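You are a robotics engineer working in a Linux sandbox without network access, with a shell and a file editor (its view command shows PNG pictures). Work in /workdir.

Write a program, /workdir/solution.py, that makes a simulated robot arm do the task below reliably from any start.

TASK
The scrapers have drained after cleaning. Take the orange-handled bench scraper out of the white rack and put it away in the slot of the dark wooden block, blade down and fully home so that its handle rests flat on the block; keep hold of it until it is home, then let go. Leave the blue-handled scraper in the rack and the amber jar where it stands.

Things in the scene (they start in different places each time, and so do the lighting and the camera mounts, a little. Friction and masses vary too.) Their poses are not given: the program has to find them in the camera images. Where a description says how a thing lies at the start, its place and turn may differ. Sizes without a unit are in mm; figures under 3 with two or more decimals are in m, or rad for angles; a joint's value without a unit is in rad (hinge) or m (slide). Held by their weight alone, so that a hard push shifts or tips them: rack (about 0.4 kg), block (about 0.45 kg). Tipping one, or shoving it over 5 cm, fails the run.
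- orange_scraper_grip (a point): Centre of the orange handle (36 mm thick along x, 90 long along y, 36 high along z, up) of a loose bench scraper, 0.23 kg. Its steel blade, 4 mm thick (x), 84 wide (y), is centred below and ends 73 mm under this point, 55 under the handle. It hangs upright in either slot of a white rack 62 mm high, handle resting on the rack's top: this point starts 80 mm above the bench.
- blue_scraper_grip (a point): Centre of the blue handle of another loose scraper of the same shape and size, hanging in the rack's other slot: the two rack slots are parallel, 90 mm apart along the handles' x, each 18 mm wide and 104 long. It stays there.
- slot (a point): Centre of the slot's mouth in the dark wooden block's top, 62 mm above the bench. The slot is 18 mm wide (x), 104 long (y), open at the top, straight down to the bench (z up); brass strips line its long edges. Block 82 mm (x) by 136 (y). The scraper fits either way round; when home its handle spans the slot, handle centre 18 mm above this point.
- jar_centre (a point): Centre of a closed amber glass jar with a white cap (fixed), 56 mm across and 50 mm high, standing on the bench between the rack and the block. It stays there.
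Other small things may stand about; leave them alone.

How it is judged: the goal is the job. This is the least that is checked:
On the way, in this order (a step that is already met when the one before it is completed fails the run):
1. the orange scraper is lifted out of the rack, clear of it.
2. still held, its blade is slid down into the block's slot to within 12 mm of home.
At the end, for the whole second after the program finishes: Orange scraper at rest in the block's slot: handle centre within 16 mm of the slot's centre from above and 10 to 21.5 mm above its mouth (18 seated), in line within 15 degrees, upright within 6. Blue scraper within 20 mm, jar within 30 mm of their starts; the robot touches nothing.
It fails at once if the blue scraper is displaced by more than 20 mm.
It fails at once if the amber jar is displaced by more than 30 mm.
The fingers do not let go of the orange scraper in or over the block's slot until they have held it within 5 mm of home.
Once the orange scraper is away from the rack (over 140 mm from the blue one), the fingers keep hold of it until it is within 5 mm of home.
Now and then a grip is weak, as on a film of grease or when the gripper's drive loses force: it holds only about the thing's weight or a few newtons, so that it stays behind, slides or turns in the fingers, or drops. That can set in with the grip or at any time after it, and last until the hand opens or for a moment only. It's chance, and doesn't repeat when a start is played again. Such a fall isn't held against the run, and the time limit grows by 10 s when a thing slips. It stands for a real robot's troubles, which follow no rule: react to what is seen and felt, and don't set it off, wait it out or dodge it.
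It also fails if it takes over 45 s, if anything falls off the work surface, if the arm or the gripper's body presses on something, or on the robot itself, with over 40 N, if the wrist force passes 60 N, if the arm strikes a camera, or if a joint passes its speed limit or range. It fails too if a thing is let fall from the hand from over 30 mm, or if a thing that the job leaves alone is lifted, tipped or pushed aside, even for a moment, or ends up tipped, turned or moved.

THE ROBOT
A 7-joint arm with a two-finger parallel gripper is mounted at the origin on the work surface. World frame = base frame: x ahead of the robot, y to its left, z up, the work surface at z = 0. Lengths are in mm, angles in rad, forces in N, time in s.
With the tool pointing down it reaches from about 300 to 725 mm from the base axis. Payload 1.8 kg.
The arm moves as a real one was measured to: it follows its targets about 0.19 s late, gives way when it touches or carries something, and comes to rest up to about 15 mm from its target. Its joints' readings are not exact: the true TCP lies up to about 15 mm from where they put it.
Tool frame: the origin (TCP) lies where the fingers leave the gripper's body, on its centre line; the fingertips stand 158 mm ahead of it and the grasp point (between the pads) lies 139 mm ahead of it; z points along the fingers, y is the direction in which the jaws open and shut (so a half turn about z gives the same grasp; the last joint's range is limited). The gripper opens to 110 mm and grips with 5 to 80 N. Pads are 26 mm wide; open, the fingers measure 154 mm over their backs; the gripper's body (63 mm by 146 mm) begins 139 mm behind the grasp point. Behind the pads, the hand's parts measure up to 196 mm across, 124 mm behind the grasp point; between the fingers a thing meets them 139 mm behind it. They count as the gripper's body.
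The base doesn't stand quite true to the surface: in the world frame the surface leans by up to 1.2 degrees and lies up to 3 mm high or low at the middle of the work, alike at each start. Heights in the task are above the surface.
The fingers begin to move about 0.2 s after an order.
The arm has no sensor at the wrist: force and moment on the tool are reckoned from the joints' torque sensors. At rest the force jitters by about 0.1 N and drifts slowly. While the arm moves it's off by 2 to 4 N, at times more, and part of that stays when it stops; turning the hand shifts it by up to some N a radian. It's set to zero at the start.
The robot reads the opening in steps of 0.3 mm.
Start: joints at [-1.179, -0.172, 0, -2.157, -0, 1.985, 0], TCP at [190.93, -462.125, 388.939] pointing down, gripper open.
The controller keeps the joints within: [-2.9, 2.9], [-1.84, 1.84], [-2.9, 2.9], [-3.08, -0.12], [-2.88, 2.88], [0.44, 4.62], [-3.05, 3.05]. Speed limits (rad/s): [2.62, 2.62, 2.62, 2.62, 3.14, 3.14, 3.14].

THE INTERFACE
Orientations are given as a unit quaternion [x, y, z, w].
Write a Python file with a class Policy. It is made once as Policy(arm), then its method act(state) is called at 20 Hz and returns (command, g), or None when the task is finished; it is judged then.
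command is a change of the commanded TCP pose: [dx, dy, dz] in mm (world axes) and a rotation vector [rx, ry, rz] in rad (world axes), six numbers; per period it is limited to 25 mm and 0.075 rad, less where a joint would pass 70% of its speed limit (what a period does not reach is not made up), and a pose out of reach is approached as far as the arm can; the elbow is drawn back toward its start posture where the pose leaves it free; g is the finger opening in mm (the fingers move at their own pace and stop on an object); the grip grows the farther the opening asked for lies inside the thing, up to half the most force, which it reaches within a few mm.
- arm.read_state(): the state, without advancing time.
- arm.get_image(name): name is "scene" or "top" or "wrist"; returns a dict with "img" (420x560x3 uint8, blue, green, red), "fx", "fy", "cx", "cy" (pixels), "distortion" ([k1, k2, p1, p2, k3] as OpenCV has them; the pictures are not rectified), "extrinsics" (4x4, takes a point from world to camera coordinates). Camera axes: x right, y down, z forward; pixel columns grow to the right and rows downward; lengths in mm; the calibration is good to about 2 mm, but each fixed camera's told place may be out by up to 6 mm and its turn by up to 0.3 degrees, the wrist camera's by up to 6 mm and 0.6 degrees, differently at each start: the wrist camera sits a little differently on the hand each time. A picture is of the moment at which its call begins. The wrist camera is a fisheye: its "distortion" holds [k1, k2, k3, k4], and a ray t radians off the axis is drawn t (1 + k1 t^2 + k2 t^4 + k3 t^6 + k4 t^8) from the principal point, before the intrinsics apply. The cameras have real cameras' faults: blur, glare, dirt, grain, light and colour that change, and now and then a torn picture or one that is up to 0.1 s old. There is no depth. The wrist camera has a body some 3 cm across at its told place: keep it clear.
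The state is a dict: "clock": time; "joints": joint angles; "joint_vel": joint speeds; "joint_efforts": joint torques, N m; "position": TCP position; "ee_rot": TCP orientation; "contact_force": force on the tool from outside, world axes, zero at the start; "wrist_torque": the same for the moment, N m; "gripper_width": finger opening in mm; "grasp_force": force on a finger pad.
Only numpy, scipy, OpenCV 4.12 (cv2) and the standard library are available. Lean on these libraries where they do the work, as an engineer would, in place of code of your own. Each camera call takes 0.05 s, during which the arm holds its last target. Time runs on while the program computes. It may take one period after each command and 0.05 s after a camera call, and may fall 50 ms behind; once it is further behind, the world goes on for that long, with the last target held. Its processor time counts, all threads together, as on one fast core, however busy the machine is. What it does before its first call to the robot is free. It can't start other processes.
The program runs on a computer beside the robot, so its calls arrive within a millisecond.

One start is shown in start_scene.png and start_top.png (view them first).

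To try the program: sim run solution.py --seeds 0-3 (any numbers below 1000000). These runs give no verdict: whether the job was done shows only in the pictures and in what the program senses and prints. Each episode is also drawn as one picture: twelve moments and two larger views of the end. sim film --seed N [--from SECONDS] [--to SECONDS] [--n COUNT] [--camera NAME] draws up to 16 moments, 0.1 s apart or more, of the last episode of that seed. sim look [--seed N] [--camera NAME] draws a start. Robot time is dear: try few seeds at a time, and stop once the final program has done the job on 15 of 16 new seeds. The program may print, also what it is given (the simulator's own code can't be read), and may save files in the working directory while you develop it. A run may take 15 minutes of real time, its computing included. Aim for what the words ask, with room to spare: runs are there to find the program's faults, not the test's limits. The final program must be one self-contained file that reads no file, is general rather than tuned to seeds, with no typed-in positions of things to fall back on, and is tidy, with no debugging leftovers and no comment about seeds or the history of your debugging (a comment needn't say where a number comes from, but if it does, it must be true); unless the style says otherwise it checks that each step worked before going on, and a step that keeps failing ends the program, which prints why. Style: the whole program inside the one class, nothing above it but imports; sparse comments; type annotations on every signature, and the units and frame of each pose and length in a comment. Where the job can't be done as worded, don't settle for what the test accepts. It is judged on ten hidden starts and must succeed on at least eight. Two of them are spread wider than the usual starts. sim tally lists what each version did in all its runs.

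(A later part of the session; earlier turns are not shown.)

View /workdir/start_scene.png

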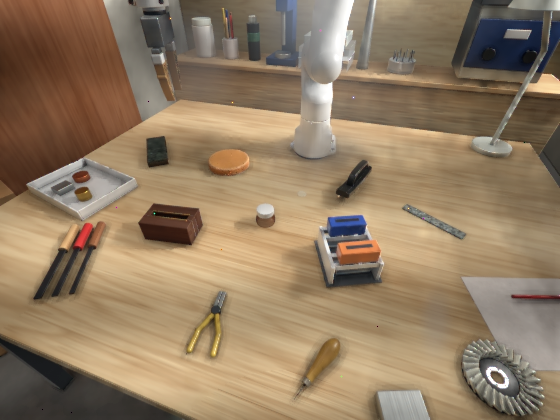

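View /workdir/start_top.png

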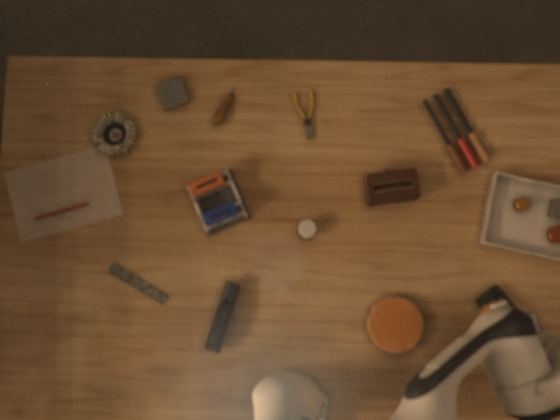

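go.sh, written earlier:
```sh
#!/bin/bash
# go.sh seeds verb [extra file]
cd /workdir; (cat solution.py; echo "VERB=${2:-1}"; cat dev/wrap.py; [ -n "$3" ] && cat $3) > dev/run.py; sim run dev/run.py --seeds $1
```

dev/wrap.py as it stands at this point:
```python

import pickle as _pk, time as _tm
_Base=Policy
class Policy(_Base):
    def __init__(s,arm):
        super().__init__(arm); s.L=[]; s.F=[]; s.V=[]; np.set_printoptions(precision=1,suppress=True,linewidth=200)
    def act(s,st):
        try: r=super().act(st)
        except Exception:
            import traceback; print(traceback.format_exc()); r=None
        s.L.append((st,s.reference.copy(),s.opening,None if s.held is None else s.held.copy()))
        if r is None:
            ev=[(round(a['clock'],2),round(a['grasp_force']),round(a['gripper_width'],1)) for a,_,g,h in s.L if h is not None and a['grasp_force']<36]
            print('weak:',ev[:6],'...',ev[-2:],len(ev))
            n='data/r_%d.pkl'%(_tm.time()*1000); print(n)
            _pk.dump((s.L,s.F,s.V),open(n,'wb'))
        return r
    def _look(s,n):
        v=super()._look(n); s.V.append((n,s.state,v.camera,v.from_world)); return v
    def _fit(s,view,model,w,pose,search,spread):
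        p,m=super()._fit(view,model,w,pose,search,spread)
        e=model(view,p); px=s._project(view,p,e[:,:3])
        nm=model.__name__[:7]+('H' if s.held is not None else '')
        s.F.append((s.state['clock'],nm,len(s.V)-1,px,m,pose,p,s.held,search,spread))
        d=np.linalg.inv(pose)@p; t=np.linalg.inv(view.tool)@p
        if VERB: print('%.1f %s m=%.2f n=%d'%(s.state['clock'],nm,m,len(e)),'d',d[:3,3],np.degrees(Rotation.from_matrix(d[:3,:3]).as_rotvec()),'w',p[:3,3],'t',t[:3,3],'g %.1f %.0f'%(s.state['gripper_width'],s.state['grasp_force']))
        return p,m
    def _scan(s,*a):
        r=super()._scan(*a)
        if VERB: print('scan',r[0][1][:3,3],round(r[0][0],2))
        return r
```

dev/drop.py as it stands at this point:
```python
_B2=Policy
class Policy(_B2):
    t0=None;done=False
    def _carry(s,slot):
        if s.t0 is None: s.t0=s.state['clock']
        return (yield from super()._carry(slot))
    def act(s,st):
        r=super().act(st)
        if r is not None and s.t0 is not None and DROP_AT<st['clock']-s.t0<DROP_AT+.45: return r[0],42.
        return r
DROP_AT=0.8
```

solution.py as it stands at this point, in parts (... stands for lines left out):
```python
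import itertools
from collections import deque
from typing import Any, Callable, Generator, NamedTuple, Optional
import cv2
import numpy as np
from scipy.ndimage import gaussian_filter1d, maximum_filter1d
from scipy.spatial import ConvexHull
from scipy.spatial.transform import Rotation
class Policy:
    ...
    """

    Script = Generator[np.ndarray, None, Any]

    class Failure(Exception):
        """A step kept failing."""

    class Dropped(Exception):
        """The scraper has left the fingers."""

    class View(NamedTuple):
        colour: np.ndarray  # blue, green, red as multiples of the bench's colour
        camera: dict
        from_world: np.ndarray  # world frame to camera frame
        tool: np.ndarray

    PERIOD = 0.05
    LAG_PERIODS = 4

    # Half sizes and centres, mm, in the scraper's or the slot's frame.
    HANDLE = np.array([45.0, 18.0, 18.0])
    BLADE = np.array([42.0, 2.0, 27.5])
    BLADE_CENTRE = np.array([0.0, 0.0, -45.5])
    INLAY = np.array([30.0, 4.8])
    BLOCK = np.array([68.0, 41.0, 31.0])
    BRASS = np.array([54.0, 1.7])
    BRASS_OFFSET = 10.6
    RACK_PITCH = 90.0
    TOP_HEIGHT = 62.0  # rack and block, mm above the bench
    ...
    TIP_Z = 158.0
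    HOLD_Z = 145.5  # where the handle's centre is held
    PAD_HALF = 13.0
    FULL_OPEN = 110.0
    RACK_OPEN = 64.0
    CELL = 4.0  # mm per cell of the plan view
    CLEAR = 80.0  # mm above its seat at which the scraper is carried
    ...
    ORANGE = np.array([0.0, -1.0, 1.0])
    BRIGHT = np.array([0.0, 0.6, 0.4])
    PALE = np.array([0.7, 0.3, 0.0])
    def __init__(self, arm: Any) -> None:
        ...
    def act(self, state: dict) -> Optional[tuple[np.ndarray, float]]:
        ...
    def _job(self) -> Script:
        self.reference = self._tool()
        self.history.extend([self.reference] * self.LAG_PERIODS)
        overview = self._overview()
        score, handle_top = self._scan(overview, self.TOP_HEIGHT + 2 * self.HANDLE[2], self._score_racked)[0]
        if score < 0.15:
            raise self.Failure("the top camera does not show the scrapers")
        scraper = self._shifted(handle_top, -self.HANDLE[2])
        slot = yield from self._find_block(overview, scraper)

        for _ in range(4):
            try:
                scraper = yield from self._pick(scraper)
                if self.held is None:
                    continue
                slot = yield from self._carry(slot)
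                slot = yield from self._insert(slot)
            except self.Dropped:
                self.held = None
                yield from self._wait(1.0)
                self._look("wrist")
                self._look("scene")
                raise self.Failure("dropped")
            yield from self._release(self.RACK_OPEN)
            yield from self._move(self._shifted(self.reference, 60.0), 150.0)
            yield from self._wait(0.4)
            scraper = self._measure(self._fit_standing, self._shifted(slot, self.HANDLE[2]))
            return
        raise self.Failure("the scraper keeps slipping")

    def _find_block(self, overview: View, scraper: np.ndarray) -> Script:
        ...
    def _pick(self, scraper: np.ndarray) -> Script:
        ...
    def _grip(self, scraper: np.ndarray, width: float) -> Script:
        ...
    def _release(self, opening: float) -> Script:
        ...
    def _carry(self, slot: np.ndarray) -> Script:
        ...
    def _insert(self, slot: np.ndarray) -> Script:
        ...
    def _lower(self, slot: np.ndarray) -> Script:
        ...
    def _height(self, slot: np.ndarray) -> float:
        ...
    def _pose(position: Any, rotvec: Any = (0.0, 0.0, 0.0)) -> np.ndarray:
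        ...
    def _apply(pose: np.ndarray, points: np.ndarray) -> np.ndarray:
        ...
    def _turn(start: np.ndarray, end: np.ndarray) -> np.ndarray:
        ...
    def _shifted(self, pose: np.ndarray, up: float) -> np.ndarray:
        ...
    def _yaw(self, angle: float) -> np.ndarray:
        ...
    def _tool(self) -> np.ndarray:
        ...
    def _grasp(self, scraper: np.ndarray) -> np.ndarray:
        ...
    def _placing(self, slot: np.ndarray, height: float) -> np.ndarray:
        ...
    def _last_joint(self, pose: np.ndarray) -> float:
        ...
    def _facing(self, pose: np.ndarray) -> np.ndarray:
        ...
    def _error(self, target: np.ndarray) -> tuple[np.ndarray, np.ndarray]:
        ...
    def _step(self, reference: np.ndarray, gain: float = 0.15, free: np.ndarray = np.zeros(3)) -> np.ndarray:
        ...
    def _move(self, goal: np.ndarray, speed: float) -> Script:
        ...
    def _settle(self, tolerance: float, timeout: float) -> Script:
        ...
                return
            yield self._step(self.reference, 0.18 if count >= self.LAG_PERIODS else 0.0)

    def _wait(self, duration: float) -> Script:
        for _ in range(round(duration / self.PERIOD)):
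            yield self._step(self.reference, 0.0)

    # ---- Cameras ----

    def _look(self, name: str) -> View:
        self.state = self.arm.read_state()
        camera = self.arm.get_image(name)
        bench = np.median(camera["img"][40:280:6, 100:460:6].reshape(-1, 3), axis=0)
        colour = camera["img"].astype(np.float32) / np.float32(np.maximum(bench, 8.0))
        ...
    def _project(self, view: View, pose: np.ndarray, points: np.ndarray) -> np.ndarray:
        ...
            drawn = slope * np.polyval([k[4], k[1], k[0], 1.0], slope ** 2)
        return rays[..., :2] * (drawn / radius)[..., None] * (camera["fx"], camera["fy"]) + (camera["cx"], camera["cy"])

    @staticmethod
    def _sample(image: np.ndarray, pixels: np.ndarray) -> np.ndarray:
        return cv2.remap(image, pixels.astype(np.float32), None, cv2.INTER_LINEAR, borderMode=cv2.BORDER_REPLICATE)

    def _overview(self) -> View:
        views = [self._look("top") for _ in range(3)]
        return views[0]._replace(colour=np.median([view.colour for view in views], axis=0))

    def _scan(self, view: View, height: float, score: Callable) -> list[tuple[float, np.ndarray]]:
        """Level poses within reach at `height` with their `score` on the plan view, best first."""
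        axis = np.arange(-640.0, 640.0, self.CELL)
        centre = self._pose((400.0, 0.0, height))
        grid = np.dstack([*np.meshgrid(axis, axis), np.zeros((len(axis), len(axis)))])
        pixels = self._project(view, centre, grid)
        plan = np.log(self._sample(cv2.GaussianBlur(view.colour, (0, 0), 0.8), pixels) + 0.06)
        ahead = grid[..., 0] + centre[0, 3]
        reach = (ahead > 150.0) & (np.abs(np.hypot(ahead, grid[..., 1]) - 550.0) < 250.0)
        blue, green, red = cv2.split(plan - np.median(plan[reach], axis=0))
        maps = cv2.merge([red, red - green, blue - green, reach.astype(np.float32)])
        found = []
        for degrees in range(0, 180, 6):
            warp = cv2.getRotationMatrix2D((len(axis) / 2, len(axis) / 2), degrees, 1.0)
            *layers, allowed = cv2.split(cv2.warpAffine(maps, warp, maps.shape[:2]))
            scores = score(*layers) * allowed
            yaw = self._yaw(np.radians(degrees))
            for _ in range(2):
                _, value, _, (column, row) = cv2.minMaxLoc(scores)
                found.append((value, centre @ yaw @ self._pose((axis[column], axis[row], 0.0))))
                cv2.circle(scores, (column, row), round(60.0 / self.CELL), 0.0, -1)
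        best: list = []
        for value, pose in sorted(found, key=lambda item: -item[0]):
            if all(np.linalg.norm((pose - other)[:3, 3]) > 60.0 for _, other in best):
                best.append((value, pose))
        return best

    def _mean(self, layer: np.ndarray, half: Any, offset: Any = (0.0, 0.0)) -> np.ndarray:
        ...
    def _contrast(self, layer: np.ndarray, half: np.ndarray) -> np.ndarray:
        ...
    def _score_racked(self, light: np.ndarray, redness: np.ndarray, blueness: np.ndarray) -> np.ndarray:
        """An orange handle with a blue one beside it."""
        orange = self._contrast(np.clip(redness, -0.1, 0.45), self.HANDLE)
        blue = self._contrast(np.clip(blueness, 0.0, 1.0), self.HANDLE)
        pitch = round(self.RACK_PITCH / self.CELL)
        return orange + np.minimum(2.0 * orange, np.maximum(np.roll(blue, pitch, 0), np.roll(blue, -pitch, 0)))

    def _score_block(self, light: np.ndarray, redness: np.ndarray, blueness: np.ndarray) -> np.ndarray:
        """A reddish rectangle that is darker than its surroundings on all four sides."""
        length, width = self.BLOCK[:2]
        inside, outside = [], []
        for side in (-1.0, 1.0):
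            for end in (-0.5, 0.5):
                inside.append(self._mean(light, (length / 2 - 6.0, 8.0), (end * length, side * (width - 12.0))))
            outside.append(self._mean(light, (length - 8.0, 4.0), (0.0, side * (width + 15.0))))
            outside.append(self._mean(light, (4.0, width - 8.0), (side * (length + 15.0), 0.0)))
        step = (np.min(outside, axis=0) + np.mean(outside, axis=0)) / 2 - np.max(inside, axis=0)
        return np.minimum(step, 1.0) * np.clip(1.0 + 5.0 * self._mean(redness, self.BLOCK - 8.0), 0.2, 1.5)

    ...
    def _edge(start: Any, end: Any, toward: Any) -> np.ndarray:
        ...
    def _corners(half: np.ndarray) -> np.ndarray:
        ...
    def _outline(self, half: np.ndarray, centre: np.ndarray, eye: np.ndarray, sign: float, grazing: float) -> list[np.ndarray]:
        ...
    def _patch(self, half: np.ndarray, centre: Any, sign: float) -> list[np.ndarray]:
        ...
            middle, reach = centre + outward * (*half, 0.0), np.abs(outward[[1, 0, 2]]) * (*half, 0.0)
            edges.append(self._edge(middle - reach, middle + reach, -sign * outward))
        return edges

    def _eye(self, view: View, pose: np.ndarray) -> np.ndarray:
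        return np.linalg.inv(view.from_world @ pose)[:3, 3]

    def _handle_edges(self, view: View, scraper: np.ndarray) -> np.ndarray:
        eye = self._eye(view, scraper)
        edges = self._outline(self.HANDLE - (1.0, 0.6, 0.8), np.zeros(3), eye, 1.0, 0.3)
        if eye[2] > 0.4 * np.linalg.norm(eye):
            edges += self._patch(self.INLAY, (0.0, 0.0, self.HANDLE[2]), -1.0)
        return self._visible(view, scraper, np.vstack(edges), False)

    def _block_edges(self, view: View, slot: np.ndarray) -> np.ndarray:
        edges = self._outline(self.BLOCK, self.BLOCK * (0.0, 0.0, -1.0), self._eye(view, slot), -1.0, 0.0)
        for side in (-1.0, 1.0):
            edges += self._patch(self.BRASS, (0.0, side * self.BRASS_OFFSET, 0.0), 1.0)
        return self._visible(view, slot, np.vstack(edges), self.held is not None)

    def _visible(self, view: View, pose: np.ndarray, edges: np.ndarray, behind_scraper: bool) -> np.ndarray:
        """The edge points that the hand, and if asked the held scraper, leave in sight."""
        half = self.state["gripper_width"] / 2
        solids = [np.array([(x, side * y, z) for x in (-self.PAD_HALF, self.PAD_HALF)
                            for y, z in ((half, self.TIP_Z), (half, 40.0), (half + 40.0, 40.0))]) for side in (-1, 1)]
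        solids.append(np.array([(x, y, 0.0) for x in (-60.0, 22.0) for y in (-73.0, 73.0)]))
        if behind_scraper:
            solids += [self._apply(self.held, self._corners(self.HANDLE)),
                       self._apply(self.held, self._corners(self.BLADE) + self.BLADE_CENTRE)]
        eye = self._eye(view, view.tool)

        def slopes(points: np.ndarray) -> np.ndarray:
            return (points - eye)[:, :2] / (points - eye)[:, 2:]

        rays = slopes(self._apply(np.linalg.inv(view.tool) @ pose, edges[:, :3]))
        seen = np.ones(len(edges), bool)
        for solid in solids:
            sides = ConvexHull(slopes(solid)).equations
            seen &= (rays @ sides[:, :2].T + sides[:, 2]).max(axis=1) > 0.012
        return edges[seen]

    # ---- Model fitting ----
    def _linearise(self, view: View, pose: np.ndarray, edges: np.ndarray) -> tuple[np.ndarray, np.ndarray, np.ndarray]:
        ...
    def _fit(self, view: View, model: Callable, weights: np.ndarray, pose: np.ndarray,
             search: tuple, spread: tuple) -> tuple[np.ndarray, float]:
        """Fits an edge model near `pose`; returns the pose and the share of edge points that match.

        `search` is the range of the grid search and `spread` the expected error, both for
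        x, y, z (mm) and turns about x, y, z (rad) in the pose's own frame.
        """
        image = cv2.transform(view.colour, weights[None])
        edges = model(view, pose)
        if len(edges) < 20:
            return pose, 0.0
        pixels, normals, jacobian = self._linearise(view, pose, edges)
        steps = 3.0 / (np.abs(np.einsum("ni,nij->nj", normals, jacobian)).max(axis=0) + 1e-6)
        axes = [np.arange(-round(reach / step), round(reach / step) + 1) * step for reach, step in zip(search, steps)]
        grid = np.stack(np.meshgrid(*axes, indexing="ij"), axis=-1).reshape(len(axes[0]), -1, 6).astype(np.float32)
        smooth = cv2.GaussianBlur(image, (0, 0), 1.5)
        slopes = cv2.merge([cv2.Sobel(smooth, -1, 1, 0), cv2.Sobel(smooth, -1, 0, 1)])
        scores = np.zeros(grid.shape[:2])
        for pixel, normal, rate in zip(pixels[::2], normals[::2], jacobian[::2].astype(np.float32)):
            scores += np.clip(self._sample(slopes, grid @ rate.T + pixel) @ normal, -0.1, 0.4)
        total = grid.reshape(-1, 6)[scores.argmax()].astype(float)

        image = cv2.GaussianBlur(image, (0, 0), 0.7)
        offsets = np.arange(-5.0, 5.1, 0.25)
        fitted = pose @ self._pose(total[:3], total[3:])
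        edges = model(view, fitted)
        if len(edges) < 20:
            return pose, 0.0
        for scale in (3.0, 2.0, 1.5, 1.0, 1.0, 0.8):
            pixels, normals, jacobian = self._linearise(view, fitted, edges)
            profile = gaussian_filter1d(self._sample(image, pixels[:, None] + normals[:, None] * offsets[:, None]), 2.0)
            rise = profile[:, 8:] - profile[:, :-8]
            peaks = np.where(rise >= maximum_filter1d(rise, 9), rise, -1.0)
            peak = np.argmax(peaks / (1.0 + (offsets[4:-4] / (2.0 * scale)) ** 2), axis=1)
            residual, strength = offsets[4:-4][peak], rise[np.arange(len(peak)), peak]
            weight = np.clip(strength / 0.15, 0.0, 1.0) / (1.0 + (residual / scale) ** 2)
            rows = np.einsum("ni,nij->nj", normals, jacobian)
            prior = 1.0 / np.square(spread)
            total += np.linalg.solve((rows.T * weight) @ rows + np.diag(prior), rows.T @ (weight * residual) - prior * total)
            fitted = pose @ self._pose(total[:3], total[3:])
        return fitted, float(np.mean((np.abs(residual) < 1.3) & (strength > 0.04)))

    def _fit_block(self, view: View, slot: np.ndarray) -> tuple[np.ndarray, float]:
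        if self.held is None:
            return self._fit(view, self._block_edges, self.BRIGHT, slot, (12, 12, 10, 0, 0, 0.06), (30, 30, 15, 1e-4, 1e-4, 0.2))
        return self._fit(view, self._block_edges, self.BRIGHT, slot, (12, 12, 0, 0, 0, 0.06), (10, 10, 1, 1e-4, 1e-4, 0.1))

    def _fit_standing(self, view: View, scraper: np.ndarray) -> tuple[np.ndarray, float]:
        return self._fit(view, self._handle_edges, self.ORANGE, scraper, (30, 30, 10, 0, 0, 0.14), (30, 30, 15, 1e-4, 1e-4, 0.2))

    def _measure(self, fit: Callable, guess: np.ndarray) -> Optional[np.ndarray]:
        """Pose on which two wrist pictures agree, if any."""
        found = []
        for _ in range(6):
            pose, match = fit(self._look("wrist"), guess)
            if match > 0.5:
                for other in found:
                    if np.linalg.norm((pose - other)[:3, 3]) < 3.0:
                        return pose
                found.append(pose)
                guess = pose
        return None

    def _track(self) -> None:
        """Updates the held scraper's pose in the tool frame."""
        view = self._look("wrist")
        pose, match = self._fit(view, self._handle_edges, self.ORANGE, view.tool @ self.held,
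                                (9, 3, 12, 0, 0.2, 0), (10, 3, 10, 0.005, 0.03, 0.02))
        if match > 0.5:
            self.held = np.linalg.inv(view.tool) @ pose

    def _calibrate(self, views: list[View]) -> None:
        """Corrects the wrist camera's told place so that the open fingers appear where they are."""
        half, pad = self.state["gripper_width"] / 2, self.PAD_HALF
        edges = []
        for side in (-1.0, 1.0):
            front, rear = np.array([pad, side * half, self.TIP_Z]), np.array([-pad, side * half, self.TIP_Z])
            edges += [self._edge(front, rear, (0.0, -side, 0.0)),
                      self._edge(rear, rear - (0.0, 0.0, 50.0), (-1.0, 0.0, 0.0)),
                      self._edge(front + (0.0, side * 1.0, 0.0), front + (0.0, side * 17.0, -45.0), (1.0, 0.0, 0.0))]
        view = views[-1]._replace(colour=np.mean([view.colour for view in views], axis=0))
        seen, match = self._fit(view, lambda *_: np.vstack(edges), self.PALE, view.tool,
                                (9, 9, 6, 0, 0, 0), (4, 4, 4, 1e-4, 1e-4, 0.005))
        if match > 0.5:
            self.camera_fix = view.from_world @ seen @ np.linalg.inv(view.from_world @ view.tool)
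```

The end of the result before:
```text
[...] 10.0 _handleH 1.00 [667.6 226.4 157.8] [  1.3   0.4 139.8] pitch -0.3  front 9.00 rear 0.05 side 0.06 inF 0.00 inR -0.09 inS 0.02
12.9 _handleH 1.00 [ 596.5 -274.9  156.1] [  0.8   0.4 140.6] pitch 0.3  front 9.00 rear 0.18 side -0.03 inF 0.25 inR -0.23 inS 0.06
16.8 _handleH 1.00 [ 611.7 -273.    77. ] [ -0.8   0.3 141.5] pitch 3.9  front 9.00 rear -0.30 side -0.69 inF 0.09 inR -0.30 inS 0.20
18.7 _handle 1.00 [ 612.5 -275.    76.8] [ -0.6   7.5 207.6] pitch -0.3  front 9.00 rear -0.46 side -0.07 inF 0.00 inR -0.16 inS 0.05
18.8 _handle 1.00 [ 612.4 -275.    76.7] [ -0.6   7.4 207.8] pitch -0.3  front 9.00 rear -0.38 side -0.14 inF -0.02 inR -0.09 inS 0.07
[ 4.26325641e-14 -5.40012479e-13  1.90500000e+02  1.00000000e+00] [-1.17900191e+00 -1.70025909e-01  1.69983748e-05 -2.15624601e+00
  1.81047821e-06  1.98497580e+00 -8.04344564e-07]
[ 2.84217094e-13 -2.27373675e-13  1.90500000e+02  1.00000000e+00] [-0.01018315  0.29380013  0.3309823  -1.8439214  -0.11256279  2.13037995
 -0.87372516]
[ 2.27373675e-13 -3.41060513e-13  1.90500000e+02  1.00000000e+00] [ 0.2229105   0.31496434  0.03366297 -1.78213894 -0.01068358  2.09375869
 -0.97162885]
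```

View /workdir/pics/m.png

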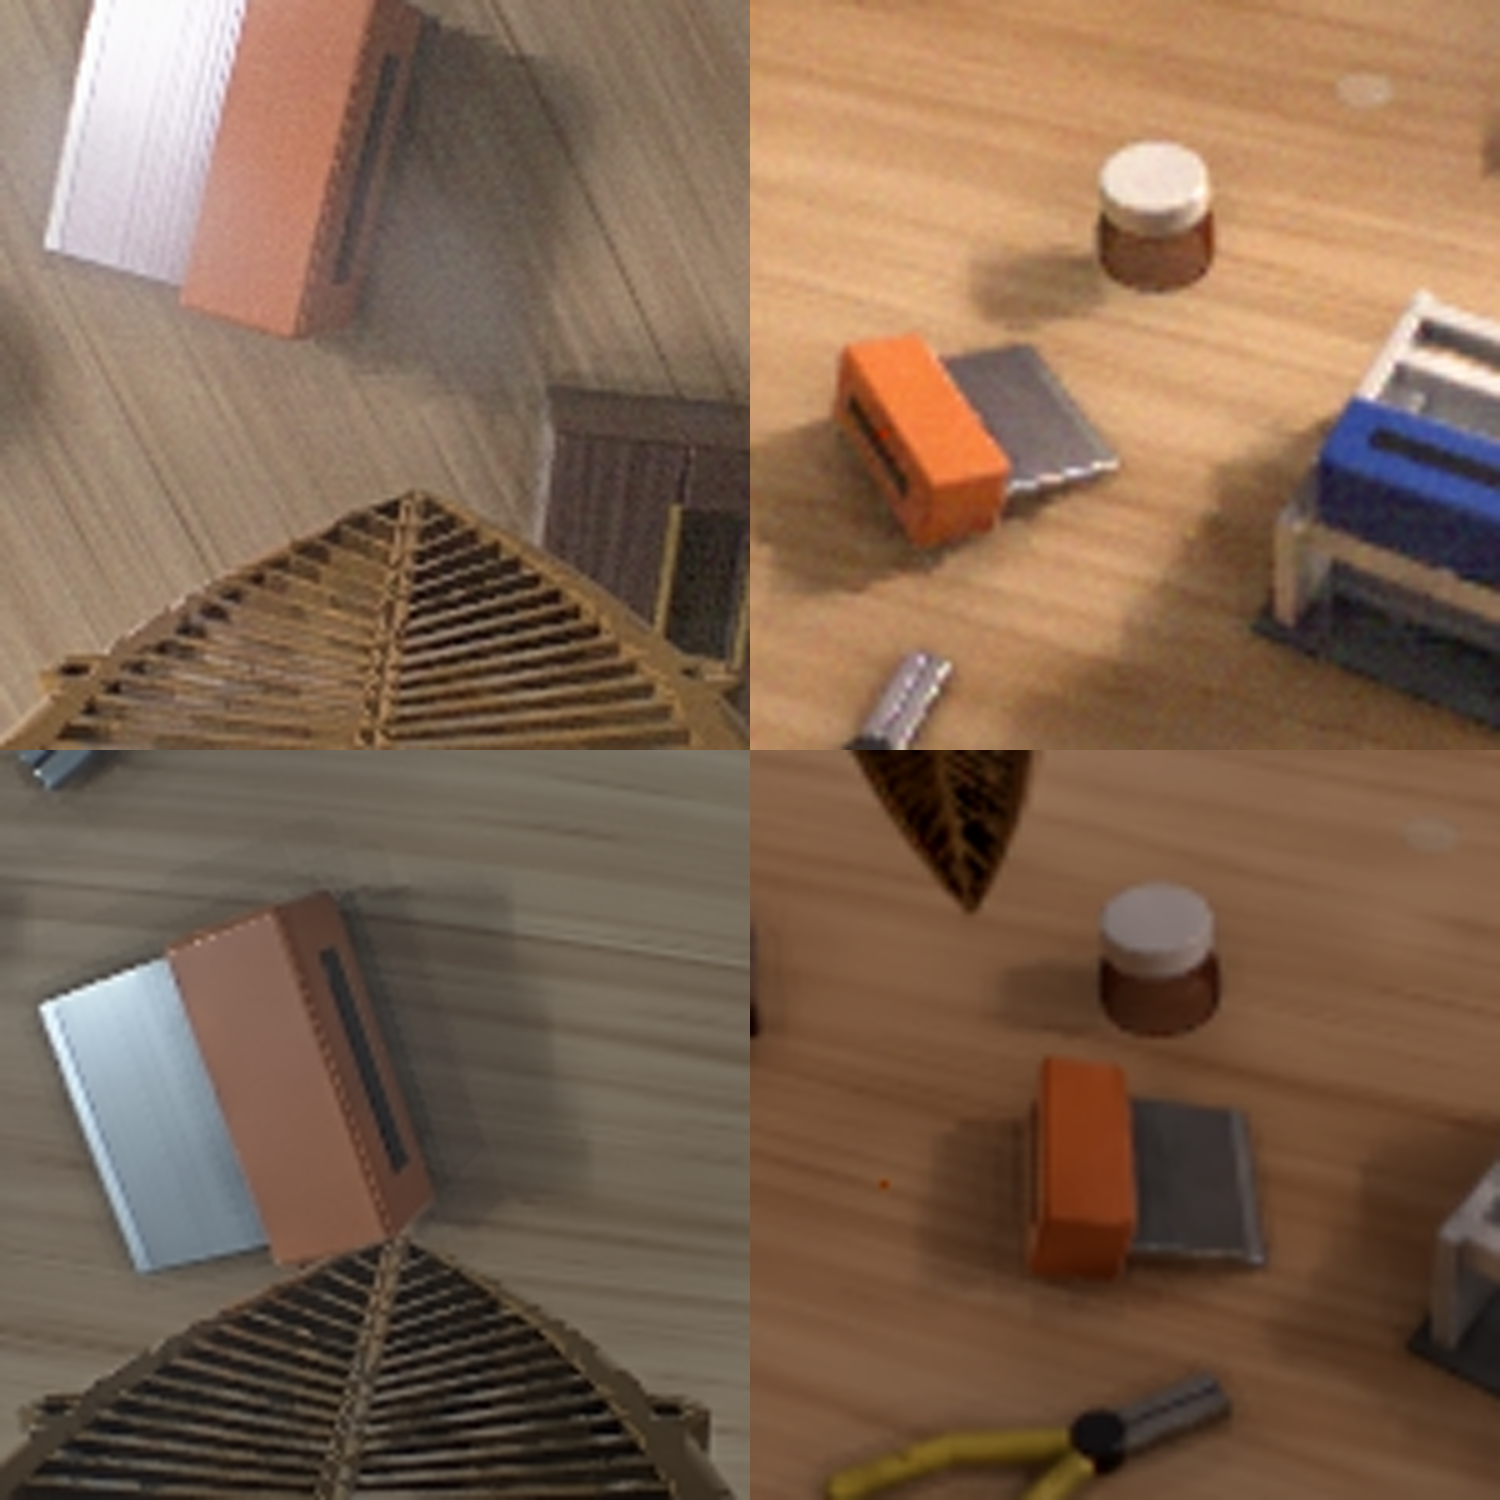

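```bash
cd /workdir; python3 - <<'E'
s=open('solution.py').read()
a=s.index("    PERIOD = 0.05");b=s.index("    # ---- Cameras")
s=s[:a]+'''    class Grasp(NamedTuple):
        hand: np.ndarray  # tool pose in the scraper's frame
        width: float  # mm between the pads when gripping
        opening: float  # mm between the pads to approach and let go

    PERIOD = 0.05
    LAG_PERIODS = 4

    # Half sizes and offsets, mm, in each thing's own frame.
    HANDLE = np.array([45.0, 18.0, 18.0])
    INLAY = np.array([30.0, 4.8])
    BLADE = np.array([42.0, 2.0, 27.5])
    BLADE_CENTRE = np.array([0.0, 0.0, -45.5])
    BLOCK = np.array([68.0, 41.0, 31.0])
    BRASS = np.array([54.0, 1.7])
    BRASS_OFFSET = 10.6
    RACK = np.array([62.0, 66.0, 49.0])  # with the blue scraper in it
    RACK_PITCH = 90.0
    JAR = np.array([28.0, 28.0, 25.0])

    # mm in the tool frame.
    TIP_Z = 158.0
    PAD_HALF = 13.0
    FULL_OPEN = 110.0

    TOP_HEIGHT = 62.0  # rack and block, mm above the bench
    CARRY = 115.0  # mm above home, where the blade clears the blue handle
    CELL = 4.0  # mm per cell of a plan view

    # Weights of blue, green and red that show each thing's edges best.
    ORANGE = np.array([0.0, -1.0, 1.0])
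    BRIGHT = np.array([0.0, 0.6, 0.4])
    PALE = np.array([0.7, 0.3, 0.0])

    def __init__(self, arm: Any) -> None:
        self.arm = arm
        self.state: dict = {}
        self.opening = self.FULL_OPEN
        self.reference = np.eye(4)  # where the tool is meant to be
        self.history: deque = deque(maxlen=self.LAG_PERIODS)
        self.last_error = np.zeros(6)
        self.camera_fix = np.eye(4)  # told wrist camera frame to calibrated one
        self.overview: Optional[Policy.View] = None
        self.racked = np.eye(4)  # where the scraper stood at the start
        self.slot = np.eye(4)
        self.side_grasp = self.Grasp(self._pose((0.0, 0.0, self.TIP_Z - 12.0), (np.pi, 0.0, 0.0)), 36.0, 64.0)
        self.grasp = self.side_grasp
        self.held: Optional[np.ndarray] = None  # scraper's pose in the tool frame
        self.script = self._job()

    def act(self, state: dict) -> Optional[tuple[np.ndarray, float]]:
        self.state = state
        try:
            return next(self.script), self.opening
        except StopIteration:
            print("Done: the scraper is home in the block.")
        except self.Failure as failure:
            print(f"Giving up: {failure}.")
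        return None

    # ---- The job ----

    def _job(self) -> Script:
        self.reference = self._tool()
        self.history.extend([self.reference] * self.LAG_PERIODS)
        self._find_rack()
        yield from self._find_block()
        scraper = self.racked
        for _ in range(4):
            try:
                yield from self._pick(scraper)
                yield from self._insert()
                yield from self._leave()
                return
            except self.Lost as reason:
                print(f"Looking for the scraper again: {reason}.")
            scraper = yield from self._find_scraper()
        raise self.Failure("the scraper keeps getting away")

    def _find_rack(self) -> None:
        views = [self._look("top") for _ in range(3)]
        self.overview = views[0]._replace(colour=np.median([view.colour for view in views], axis=0))
        score, top = self._scan(self.overview, self.TOP_HEIGHT + 2 * self.HANDLE[2], self._score_racked)[0]
        if score < 0.15:
            raise self.Failure("the top camera does not show the scrapers")
        self.racked = self._raised(top, -self.HANDLE[2])

    def _find_block(self) -> Script:
        """Visits what looks like the block from above until the wrist camera confirms the slot."""
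        def pixel(pose: np.ndarray) -> np.ndarray:
            return self._project(self.overview, pose, np.zeros(3))

        candidates = [pose for _, pose in self._scan(self.overview, self.TOP_HEIGHT, self._score_block)
                      if all(np.linalg.norm(pixel(pose) - pixel(other)) > 60.0 for other in (self.racked, self._tool()))]
        views = [self._look("wrist")]
        for candidate in map(self._facing, candidates[:3]):
            yield from self._move(candidate @ self._pose((-40.0, 0.0, 110.0)) @ self.side_grasp.hand, 450.0)
            yield from self._wait(0.5)
            views.append(self._look("wrist"))
            self._calibrate(views)
            for yaw in (0.0, 0.45, -0.45, 0.9, -0.9, 1.35, -1.35):
                guess, match = self._fit(self._look("wrist"), self._block_edges, self.BRIGHT, candidate @ self._yaw(yaw),
                                         (48, 48, 0, 0, 0, 0.22), (40, 40, 15, 0, 0, 0.3))
                if match > 0.65 and (slot := self._measure(self._fit_block, guess)) is not None:
                    self.slot = slot
                    return
        raise self.Failure("the block cannot be found")

    def _pick(self, scraper: np.ndarray) -> Script:
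        """Grips the scraper, standing or lying, and lifts it to the carrying height."""
        if scraper[2, 2] > 0.7:
            scraper, self.grasp, fit = self._facing(scraper), self.side_grasp, self._fit_standing
        else:
            self.grasp, fit = self._end_grasp(scraper), self._fit_lying
        self.opening = self.FULL_OPEN
        for distance, speed in ((85.0, 400.0), (45.0, 100.0)):
            yield from self._move(scraper @ self.grasp.hand @ self._pose((0.0, 0.0, -distance)), speed)
            yield from self._wait(0.45)
            scraper = self._measure(fit, scraper)
            if scraper is None:
                raise self.Lost("it is not where it was expected")
            self.opening = self.grasp.opening
        yield from self._move(scraper @ self.grasp.hand, 60.0)
        if not (yield from self._settle()):
            raise self.Lost("the fingers did not get round the handle")
        yield from self._grip(scraper)

        # A poor grip shows in the first part of the lift, while the scraper can still go straight back.
        gripped = self.held
        yield from self._move(self._raised(self.reference, 25.0), 80.0)
        yield from self._wait(0.2)
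        if not self._track() or np.linalg.norm((self.held - gripped)[:3, 3]) > 6.0 or self.state["grasp_force"] < 20.0:
            yield from self._lower(scraper)
            yield from self._release()
            raise self.Lost("the grip was weak")
        yield from self._rise()

    def _grip(self, scraper: np.ndarray) -> Script:
        for _ in range(3):
            self.opening = self.grasp.width + 5.0
            yield from self._wait(0.15)
            self.opening = self.grasp.width - 30.0
            yield from self._wait(0.5)
            if abs(self.state["gripper_width"] - self.grasp.width) < 6.0 and self.state["grasp_force"] > 20.0:
                self.held = np.linalg.inv(self._tool()) @ scraper
                self._track()
                return
            yield from self._release()
        raise self.Lost("the fingers got no hold")

    def _rise(self) -> Script:
        """Lifts the held scraper straight up to the carrying height."""
        yield from self._move(self._raised(self.reference, self._home(self.CARRY)[2, 3] - (self.reference @ self.held)[2, 3]), 140.0)
        yield from self._wait(0.1)

    def _insert(self) -> Script:
        """Carries the scraper over the slot and slides it home."""
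        self.slot = min((self.slot, self.slot @ self._yaw(np.pi)),
                        key=lambda slot: self._effort(self._raised(slot, self.HANDLE[2]) @ np.linalg.inv(self.held)))
        for _ in range(3):
            yield from self._move(self._home(self.CARRY) @ np.linalg.inv(self.held), 280.0)
            yield from self._wait(0.4)
            self._track()
            self._update_slot()
            yield from self._move(self._home(self.CARRY - 15.0) @ np.linalg.inv(self.held), 70.0)
            yield from self._lower(self._home(0.0))
            if self._is_home():
                return
            print("The scraper stopped short of home; lifting it to try again.")
            yield from self._rise()
        raise self.Failure("the blade does not go down the slot")

    def _lower(self, seat: np.ndarray) -> Script:
        """Lowers the held scraper toward the pose `seat` until it meets something.

        One steady descent keeps the joints sliding; from rest they stick and then jump sideways.
        """
        mouth = 2 * self.BLADE[2]
        unloaded = self.state["contact_force"].copy()
        patience = 1.5
        while (self.reference @ self.held - seat)[2, 3] > -30.0:
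            force = self.state["contact_force"] - unloaded
            if force[2] > 6.5 or np.linalg.norm(force) > 12.0:
                break
            height = (self._tool() @ self.held - seat)[2, 3]
            aside = np.linalg.norm(((self._tool() - self.reference) @ self.held @ (*2 * self.BLADE_CENTRE + (0, 0, self.HANDLE[2]), 1.0))[:2])
            speed = 45.0 if height > 14.0 else 20.0
            if height > mouth + 5.0:
                unloaded += 0.1 * force
                if height < mouth + 18.0 and aside > 3.0 and patience > 0.0:
                    speed, patience = 5.0, patience - self.PERIOD
            yield self._step(self._raised(self.reference, -speed * self.PERIOD), True, (0.0, 0.0, 1.0))
        yield from self._wait(0.1)

    def _is_home(self) -> bool:
        """Whether the wrist camera shows the held handle down on the block and over the slot."""
        for _ in range(2):
            if self._track(in_slot=True):
                self._update_slot()
                offset = (np.linalg.inv(self._home(0.0)) @ self._tool() @ self.held)[:3, 3]
                if np.all(np.abs(offset) < (13.0, 10.0, 4.5)):
                    return True
        return False

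    def _release(self) -> Script:
        """Stops pressing down and opens the fingers."""
        if (press := -self._error(self.reference)[2] - 3.0) > 0.0:
            yield from self._move(self._raised(self.reference, press), 200.0)
        self.held = None
        self.opening = self.grasp.opening
        yield from self._wait(0.45)

    def _leave(self) -> Script:
        """Lets go, draws back and checks that the scraper has stayed home."""
        yield from self._release()
        yield from self._move(self.reference @ self._pose((0.0, 0.0, -65.0)), 120.0)
        yield from self._wait(0.45)
        scraper = self._measure(self._fit_standing, self._home(0.0))
        if scraper is None or np.any(np.abs((np.linalg.inv(self._home(0.0)) @ scraper)[:3, 3]) > (14.0, 12.0, 10.0)):
            raise self.Lost("it is not seen in the slot")

    # ---- Recovery ----

    def _find_scraper(self) -> Script:
        """Looks down from above the last place; the scraper may stand in a slot or lie on its side."""
        self.held = None
        place = self._apply(self._tool(), np.array([0.0, 0.0, self.TIP_Z]))
        seats = [seat for seat in (self.racked, self._home(0.0)) if np.linalg.norm(seat[:2, 3] - place[:2]) < 100.0]
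        level = self._pose((*place[:2], self._home(self.CARRY)[2, 3] + 30.0), (0.0, 0.0, self._heading(self.reference)))
        yield from self._move(self._raised(self.reference, max(level[2, 3] - 30.0 - place[2], 0.0)), 200.0)
        self.opening = self.FULL_OPEN
        for back in (30.0, 130.0):
            yield from self._move(level @ self._pose((-back, 0.0, 0.0)) @ self.side_grasp.hand, 250.0)
            yield from self._wait(0.5)
            for seat in seats:
                if (scraper := self._measure(self._fit_standing, seat)) is not None:
                    return scraper
            view = self._look("wrist")
            found = [item for surface in (-self.TOP_HEIGHT, 0.0)
                     for item in self._scan(view, self.slot[2, 3] + surface + 2 * self.HANDLE[1], self._score_lying)
                     if np.linalg.norm(item[1][:2, 3] - place[:2]) < 250.0]
            fits = [self._fit_lying(view, top @ self._yaw(yaw) @ self._pose((0.0, 0.0, -self.HANDLE[1]), (np.pi / 2, 0.0, 0.0)))
                    for _, top in sorted(found, key=lambda item: -item[0])[:4] for yaw in (0.0, np.pi)]
            guess, match = max(fits, key=lambda fit: fit[1], default=(None, 0.0))
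            if match > 0.6 and (scraper := self._measure(self._fit_lying, guess)) is not None:
                return scraper
        raise self.Failure("the scraper is neither standing in a slot nor lying flat in sight")

    def _end_grasp(self, scraper: np.ndarray) -> Grasp:
        """Slanted grasp on the ends of a lying handle (its y up) that also reaches the slot, blade down."""
        obstacles = self._obstacles()
        outline = np.array([(x, side * y, self.TIP_Z - back) for side in (-1, 1) for back in range(0, 200, 10)
                            for y in (55.0, min(55.0 + 0.36 * back, 98.0))
                            for x in np.array([-1.0, 1.0]) * (self.PAD_HALF if back < 120 else 32.0)])
        options = []
        for slant, yaw in itertools.product(np.radians([25.0, 35.0, 45.0, 55.0]), (np.pi / 2, -np.pi / 2)):
            tip = self.PAD_HALF * np.array([0.0, np.sin(slant), np.cos(slant)]) - (0.0, 13.0, 13.0)
            hand = self._pose(tip, (np.pi / 2 + slant, 0.0, 0.0)) @ self._yaw(yaw) @ self._pose((0.0, 0.0, -self.TIP_Z))
            overlap = max((half - np.abs(self._apply(np.linalg.inv(pose) @ scraper @ hand, outline))).min(axis=1).max()
                          for pose, half in obstacles)
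            if overlap < 2.0:
                placing = min(self._strain(self._home(0.0) @ self._yaw(turn) @ hand) for turn in (0.0, np.pi))
                options.append((self._strain(scraper @ hand) + placing + max(overlap + 15.0, 0.0) / 15.0, hand))
        if not options:
            raise self.Failure("the fallen scraper lies too close to another thing to be gripped")
        return self.Grasp(min(options, key=lambda option: option[0])[1], 2 * self.HANDLE[0], self.FULL_OPEN)

    def _obstacles(self) -> list[tuple[np.ndarray, np.ndarray]]:
        """Centre poses and half sizes of the block, the rack and the jar."""
        def nearest(height: float, half: np.ndarray, point: np.ndarray, within: float) -> np.ndarray:
            found = self._scan(self.overview, height, lambda _, __, blueness: self._contrast(blueness, half))
            return next((pose for _, pose in found if np.linalg.norm(pose[:2, 3] - point[:2]) < within), self.slot)

        blue = nearest(self.TOP_HEIGHT + 2 * self.HANDLE[2], self.HANDLE, self.racked[:3, 3], 1.3 * self.RACK_PITCH)
        rack = self.racked.copy()
        rack[:3, 3] = (*(self.racked + blue)[:2, 3] / 2, self.RACK[2])
        jar = nearest(2 * self.JAR[2], self.JAR - 6.0, (rack + self.slot)[:3, 3] / 2, 150.0)
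        return [(self._raised(self.slot, -self.BLOCK[2]), self.BLOCK), (rack, self.RACK),
                (self._raised(jar, -self.JAR[2]), self.JAR)]

    # ---- Poses ----

    @staticmethod
    def _pose(position: Any, rotvec: Any = (0.0, 0.0, 0.0)) -> np.ndarray:
        pose = np.eye(4)
        pose[:3, :3] = cv2.Rodrigues(np.array(rotvec, float))[0]
        pose[:3, 3] = position
        return pose

    @staticmethod
    def _apply(pose: np.ndarray, points: np.ndarray) -> np.ndarray:
        return points @ pose[:3, :3].T + pose[:3, 3]

    @staticmethod
    def _turn(start: np.ndarray, end: np.ndarray) -> np.ndarray:
        """Rotation vector, world axes, from one pose to another."""
        return Rotation.from_matrix(end[:3, :3] @ start[:3, :3].T).as_rotvec()

    @staticmethod
    def _wrap(angle: float) -> float:
        return (angle + np.pi) % (2 * np.pi) - np.pi

    @staticmethod
    def _heading(tool: np.ndarray) -> float:
        """Direction of the tool's x axis seen from above."""
        return np.arctan2(tool[0, 1], -tool[1, 1])

    def _raised(self, pose: np.ndarray, up: float) -> np.ndarray:
        return self._pose((0.0, 0.0, up)) @ pose

    def _yaw(self, angle: float) -> np.ndarray:
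        return self._pose((0.0, 0.0, 0.0), (0.0, 0.0, angle))

    def _tool(self) -> np.ndarray:
        return self._pose(self.state["position"], Rotation.from_quat(self.state["ee_rot"]).as_rotvec())

    def _home(self, height: float) -> np.ndarray:
        """The scraper's pose `height` mm above its seat in the block."""
        return self._raised(self.slot, self.HANDLE[2] + height)

    def _wrist(self, tool: np.ndarray) -> tuple[float, float, float]:
        """Estimates for a tool pose: the wrist's bearing, its distance from the shoulder, the last joint's angle."""
        wrist = tool[:3, 3] - 190.5 * tool[:3, 2]
        bearing = np.arctan2(wrist[1], wrist[0])
        inward = np.cross((-np.sin(bearing), np.cos(bearing), 0.0), tool[:3, 2])
        wrist = wrist + 88.0 * inward / np.linalg.norm(inward)
        return bearing, np.linalg.norm(wrist - (0.0, 0.0, 333.0)), self._wrap(bearing - self._heading(tool))

    def _swing(self, tool: np.ndarray) -> float:
        """Change of heading from the reference to a tool pose, the way round that the last joint allows."""
        shortest = self._wrap(self._heading(tool) - self._heading(self.reference))
        (start, _, _), (end, _, joint) = self._wrist(self.reference), self._wrist(tool)
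        allowed = end - start - joint + self.state["joints"][6]
        return shortest if abs(shortest) < 0.5 else shortest + 2 * np.pi * round((allowed - shortest) / (2 * np.pi))

    def _strain(self, tool: np.ndarray) -> float:
        """Zero for a comfortable tool pose, about one at the limit of the arm's reach or its last joint."""
        _, reach, joint = self._wrist(tool)
        return max(reach - 660.0, 340.0 - reach, 0.0) / 40.0 + max(abs(joint) - 2.6, 0.0) / 0.4

    def _effort(self, tool: np.ndarray) -> float:
        return self._strain(tool) + 0.2 * abs(self._swing(tool))

    def _facing(self, pose: np.ndarray) -> np.ndarray:
        """An upright pose or its half turn, whichever is easier to grasp."""
        return min((pose, pose @ self._yaw(np.pi)), key=lambda option: self._effort(option @ self.side_grasp.hand))

    # ---- Motion ----

    def _error(self, target: np.ndarray) -> np.ndarray:
        """Shift of the fingertips and turn, world axes, by which the tool falls short of a pose."""
        tool = self._tool()
        return np.r_[(target - tool)[:3] @ (0.0, 0.0, self.TIP_Z, 1.0), self._turn(tool, target)]

    def _step(self, reference: np.ndarray, servo: bool = False, free: Any = (0.0, 0.0, 0.0)) -> np.ndarray:
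        """One command: the reference's change and, if `servo`, PI feedback except along the unit vector `free`."""
        if self.held is not None and self.state["gripper_width"] < self.grasp.width - 10.0:
            raise self.Lost("it slipped out of the fingers")
        if np.linalg.norm(self.state["contact_force"]) > 35.0:
            raise self.Failure("the hand is pressing on something")
        error = self._error(self.history[0]) * servo
        error[:3] -= np.multiply(free, error[:3] @ free)
        error[:3] -= np.cross(error[3:], reference[:3, 2] * self.TIP_Z)
        command = np.r_[(reference - self.reference)[:3, 3], self._turn(self.reference, reference)]
        command += 0.12 * error + 0.4 * (error - self.last_error)
        self.reference, self.last_error = reference, error
        self.history.append(reference)
        return command

    def _move(self, goal: np.ndarray, speed: float) -> Script:
        """Smooth straight move of the fingertips; `speed` is the peak, mm/s. Slow moves are servoed."""
        to_tip = self._pose((0.0, 0.0, self.TIP_Z))
        start, end = self.reference @ to_tip, goal @ to_tip
        travel, swing = (end - start)[:3, 3], self._swing(goal)
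        tilt = self._turn(start, self._yaw(-swing) @ end)
        duration = 1.5 * max(np.linalg.norm(travel) / speed, np.hypot(swing, np.linalg.norm(tilt)) / 1.3, 0.2)
        for phase in np.linspace(0.0, 1.0, int(duration / self.PERIOD) + 2)[1:]:
            share = phase * phase * (3.0 - 2.0 * phase)
            pose = self._yaw(share * swing) @ self._pose((0.0, 0.0, 0.0), share * tilt) @ start
            pose[:3, 3] = start[:3, 3] + share * travel
            yield self._step(pose @ np.linalg.inv(to_tip), speed <= 150.0, travel / (np.linalg.norm(travel) + 1e-6))

    def _settle(self) -> Script:
        """Servos onto the reference for up to a second; returns whether the tool has arrived."""
        yield from self._wait(0.25)
        for _ in range(round(1.0 / self.PERIOD)):
            if np.linalg.norm(self._error(self.reference)[:3]) < 2.5:
                break
            yield self._step(self.reference, True)
        return np.linalg.norm(self._error(self.reference)[:3]) < 8.0

    def _wait(self, duration: float) -> Script:
        for _ in range(round(duration / self.PERIOD)):
            yield self._step(self.reference)

'''+s[b:]
s=s.replace('''    class Dropped(Exception):
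        """The scraper has left the fingers."""''','''    class Lost(Exception):
        """The scraper is not in the fingers and has to be looked for."""''')
a=s.index("    def _overview(");b=s.index("    def _scan(");s=s[:a]+s[b:]
s=s.replace('''    def _score_block(''','''    def _score_lying(self, light: np.ndarray, redness: np.ndarray, blueness: np.ndarray) -> np.ndarray:
        """An orange handle with the grey blade to one side."""
        orange = self._contrast(np.clip(redness, -0.1, 0.45), self.HANDLE)
        blade = [self._mean(blueness, self.BLADE[[0, 2]] - 8.0, (0.0, side * self.BLADE_CENTRE[2])) for side in (-1, 1)]
        return orange + np.minimum(orange, np.maximum(*blade))

    def _score_block(''')
a=s.index("    def _handle_edges(");b=s.index("        eye = self._eye(view, view.tool)")
s=s[:a]+'''    def _handle_edges(self, view: View, scraper: np.ndarray) -> np.ndarray:
        eye = self._eye(view, scraper)
        edges = self._outline(self.HANDLE - (1.0, 0.6, 0.8), np.zeros(3), eye, 1.0, 0.3)  # its corners are rounded
        if eye[2] > 0.4 * np.linalg.norm(eye):
            edges += self._patch(self.INLAY, (0.0, 0.0, self.HANDLE[2]), -1.0)
        return self._visible(view, scraper, edges, [])

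    def _scraper_edges(self, view: View, scraper: np.ndarray) -> np.ndarray:
        blade = self._outline(self.BLADE, self.BLADE_CENTRE, self._eye(view, scraper), -1.0, 0.0)
        handle = self._apply(np.linalg.inv(view.tool) @ scraper, self._corners(self.HANDLE))
        return np.vstack([self._handle_edges(view, scraper), self._visible(view, scraper, blade, [handle])])

    def _block_edges(self, view: View, slot: np.ndarray) -> np.ndarray:
        edges = self._outline(self.BLOCK, self.BLOCK * (0.0, 0.0, -1.0), self._eye(view, slot), -1.0, 0.0)
        for side in (-1.0, 1.0):
            edges += self._patch(self.BRASS, (0.0, side * self.BRASS_OFFSET, 0.0), 1.0)
        parts = [] if self.held is None else [self._corners(self.HANDLE), self._corners(self.BLADE) + self.BLADE_CENTRE]
        return self._visible(view, slot, edges, [self._apply(self.held, part) for part in parts])

    def _visible(self, view: View, pose: np.ndarray, edges: list, solids: list) -> np.ndarray:
        """The edge points not hidden by the hand or by `solids`, given by their corners in the tool frame."""
        points = np.vstack([np.empty((0, 9)), *edges])
        half = self.state["gripper_width"] / 2
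        fingers = [np.array([(x, side * y, z) for x in (-self.PAD_HALF, self.PAD_HALF)
                             for y, z in ((half, self.TIP_Z), (half, 40.0), (half + 40.0, 40.0))]) for side in (-1, 1)]
        body = np.array([(x, y, 0.0) for x in (-300.0, 22.0) for y in (-73.0, 73.0)])
'''+s[b:]
s=s.replace('''        def slopes(points: np.ndarray) -> np.ndarray:
            return (points - eye)[:, :2] / (points - eye)[:, 2:]

        rays = slopes(self._apply(np.linalg.inv(view.tool) @ pose, edges[:, :3]))
        seen = np.ones(len(edges), bool)
        for solid in solids:''','''        def slopes(places: np.ndarray) -> np.ndarray:
            return (places - eye)[:, :2] / (places - eye)[:, 2:]

        rays = slopes(self._apply(np.linalg.inv(view.tool) @ pose, points[:, :3]))
        seen = np.ones(len(points), bool)
        for solid in [*fingers, body, *solids]:''').replace("return edges[seen]","return points[seen]")
s=s.replace("prior = 1.0 / np.square(spread)","prior = 1.0 / (np.square(spread) + 1e-8)")
a=s.index("    def _fit_block(");b=s.index("    def _calibrate(")
s=s[:a]+'''    def _fit_block(self, view: View, slot: np.ndarray) -> tuple[np.ndarray, float]:
        return self._fit(view, self._block_edges, self.BRIGHT, slot, (12, 12, 0, 0, 0, 0.06), (15, 15, 5, 0, 0, 0.1))

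    def _fit_standing(self, view: View, scraper: np.ndarray) -> tuple[np.ndarray, float]:
        return self._fit(view, self._handle_edges, self.ORANGE, scraper, (36, 36, 10, 0, 0, 0.14), (30, 30, 15, 0, 0, 0.2))

    def _fit_lying(self, view: View, scraper: np.ndarray) -> tuple[np.ndarray, float]:
        return self._fit(view, self._scraper_edges, self.ORANGE, scraper, (18, 10, 24, 0, 0.14, 0), (20, 8, 20, 0.01, 0.2, 0))

    def _measure(self, fit: Callable, guess: np.ndarray) -> Optional[np.ndarray]:
        """Pose on which two wrist pictures agree, if any."""
        found: list = []
        for _ in range(5):
            pose, match = fit(self._look("wrist"), guess)
            if match > 0.6:
                if any(np.linalg.norm((pose - other)[:3, 3]) < 3.0 for other in found):
                    return pose
                found.append(pose)
                guess = pose
        return None

    def _update_slot(self) -> None:
        """Measures the slot past the held scraper, if enough of the block shows."""
        if (slot := self._measure(self._fit_block, self.slot)) is not None:
            self.slot = slot

    def _track(self, in_slot: bool = False) -> bool:
        """Updates the held scraper's pose, which can slide and turn between the pads; returns whether it was seen."""
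        jaw = (np.abs(self.held[1, :3]) > 0.7).astype(float)  # the jaws' axis in the scraper's frame
        model = self._handle_edges if in_slot or self.grasp is self.side_grasp else self._scraper_edges
        search, spread = 12.0 - 9.0 * jaw, 10.0 - 7.0 * jaw
        for slide, turn in itertools.product((0.0, 0.0, 20.0, -20.0, -40.0), (0.0, 0.4, -0.4)):
            if turn == 0.0:
                view = self._look("wrist")
            guess = view.tool @ self._pose((0.0, 0.0, slide)) @ self.held @ self._pose((0.0, 0.0, 0.0), turn * jaw)
            pose, match = self._fit(view, model, self.ORANGE, guess, (*search, *0.2 * jaw), (*spread, *0.01 + 0.2 * jaw))
            # A small turn cannot be told from a slide, so only a clear one is believed.
            if np.linalg.norm(self._turn(view.tool @ self.held, pose)) < 0.09:
                pose, match = self._fit(view, model, self.ORANGE, guess, (*search, 0, 0, 0), (*spread, *0.01 - 0.01 * jaw))
            if match > 0.7:
                self.held = np.linalg.inv(view.tool) @ pose
                return True
        return False

'''+s[b:]
s=s.replace("(4, 4, 4, 1e-4, 1e-4, 0.005)","(4, 4, 4, 0, 0, 0.005)")
open('solution.py','w').write(s)

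w=open('dev/wrap.py').read()
w=w.replace("    def _scan(s,*a):",'''    def _lower(s,seat):
        i=len(s.L); yield from super()._lower(seat)
        rows=[]
        for st,ref,g,h in s.L[i:]:
            T=s._pose(st['position'],Rotation.from_quat(st['ee_rot']).as_rotvec())
            rows.append((np.linalg.inv(seat)@T@h@[0,0,-73,1])[:3]+[0,0,73])
        rows=np.array(rows); k=rows[:,2]<58
        if k.any(): print('%.1f LOWER entry'%s.state['clock'],rows[k][0],'max',abs(rows[k]).max(0)[:2],'end',rows[-1],'F',s.state['contact_force'],'grip %.0f'%s.state['grasp_force'],'held',s.held[:3,3])
    def _is_home(s):
        r=super()._is_home(); print('   home',r,(np.linalg.inv(s._home(0))@s._tool()@s.held)[:3,3]); return r
    def _end_grasp(s,sc):
        print('obst',[p[:3,3] for p,_ in s._obstacles()] if VERB>1 else '')
        g=super()._end_grasp(sc); t=sc@g.hand
        print('END',sc[:3,3],'blade',-sc[:3,2],'toolz',t[:3,2]*10,'toolx',t[:3,0]*10,np.array(s._wrist(t)),[np.array(s._wrist(s._home(0)@s._yaw(a)@g.hand)) for a in (0,np.pi)]); return g
    def _scan(s,*a):''')
w=w.replace("            n='data","            print('min match %.2f'%min(f[4] for f in s.F),'final',(np.linalg.inv(s._home(0))@s.F[-1][6])[:3,3],'qmax',abs(np.array([a[0]['joints'] for a in s.L])).max(0))\n            n='data")
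open('dev/wrap.py','w').write(w)
E
sed -i 's/def _carry(s,slot)/def _insert(s)/; s/_carry(slot)/_insert()/' dev/drop.py
mkdir -p old; mv data/r_* old/; dev/go.sh 10-13 0 | grep -v drawn
```

```text
seed 10: ran (19.97 s, 0.42 s of it while the program computed)
  peaks (forces smoothed over 0.04 s; joint_speed as a share of its limit): {'wrist_N': 9.01, 'joint_speed': 0.49}
  printed:
    16.3 LOWER entry [-1.3  0.  57.2] max [2.  1.5] end [-0.6  1.5 -2.4] F [-2.3  2.9  7.6] grip 40 held [ -0.5   0.3 147.7]
       home True [2.6 3.2 1.9]
    Done: the scraper is home in the block.
    weak: [] ... [] 0
    min match 0.98 final [4.  4.3 1.9] qmax [1.2 0.5 0.4 2.2 0.1 2.2 2.2]
    data/r_1799220156399.pkl
seed 11: ran (21.32 s, 0.38 s of it while the program computed)
  peaks (forces smoothed over 0.04 s; joint_speed as a share of its limit): {'wrist_N': 8.0, 'joint_speed': 0.36}
  printed:
    17.7 LOWER entry [-0.5 -0.1 56.9] max [1.4 2.2] end [-1.   2.2 -3.6] F [-2.2  0.7  7.9] grip 40 held [ -0.    0.  148.9]
       home True [1.7 0.6 0.9]
    Done: the scraper is home in the block.
    weak: [] ... [] 0
    min match 0.96 final [3.7 0.3 2.3] qmax [1.2 0.4 0.4 2.2 0.1 2.3 2.7]
    data/r_1799220157395.pkl
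seed 12: ran (20.73 s, 0.48 s of it while the program computed)
  peaks (forces smoothed over 0.04 s; joint_speed as a share of its limit): {'wrist_N': 5.84, 'joint_speed': 0.39}
  printed:
    17.1 LOWER entry [-1.   0.3 57. ] max [1.9 1.1] end [-0.4  1.1 -2.8] F [-3.8  2.4  6.9] grip 40 held [ -0.1   0.1 146.5]
       home True [2.1 1.5 0.5]
    Done: the scraper is home in the block.
    weak: [] ... [] 0
    min match 0.98 final [3.  2.4 0.6] qmax [1.2 0.6 0.4 2.2 0.1 2.2 2.3]
    data/r_1799220158124.pkl
seed 13: ran (20.19 s, 0.34 s of it while the program computed)
  peaks (forces smoothed over 0.04 s; joint_speed as a share of its limit): {'wrist_N': 6.73, 'joint_speed': 0.4}
  printed:
    16.5 LOWER entry [ 1.3 -1.1 57.2] max [3.  2.3] end [ 0.9  2.3 -2.8] F [-0.5  2.8  7.2] grip 40 held [  0.2  -0.2 144.4]
       home True [ 3.8  1.7 -1.2]
    Done: the scraper is home in the block.
    weak: [] ... [] 0
    min match 0.99 final [5.7 1.7 0.5] qmax [1.2 0.4 0.6 2.4 0.1 2.4 2.3]
    data/r_1799220157903.pkl
4 run
```

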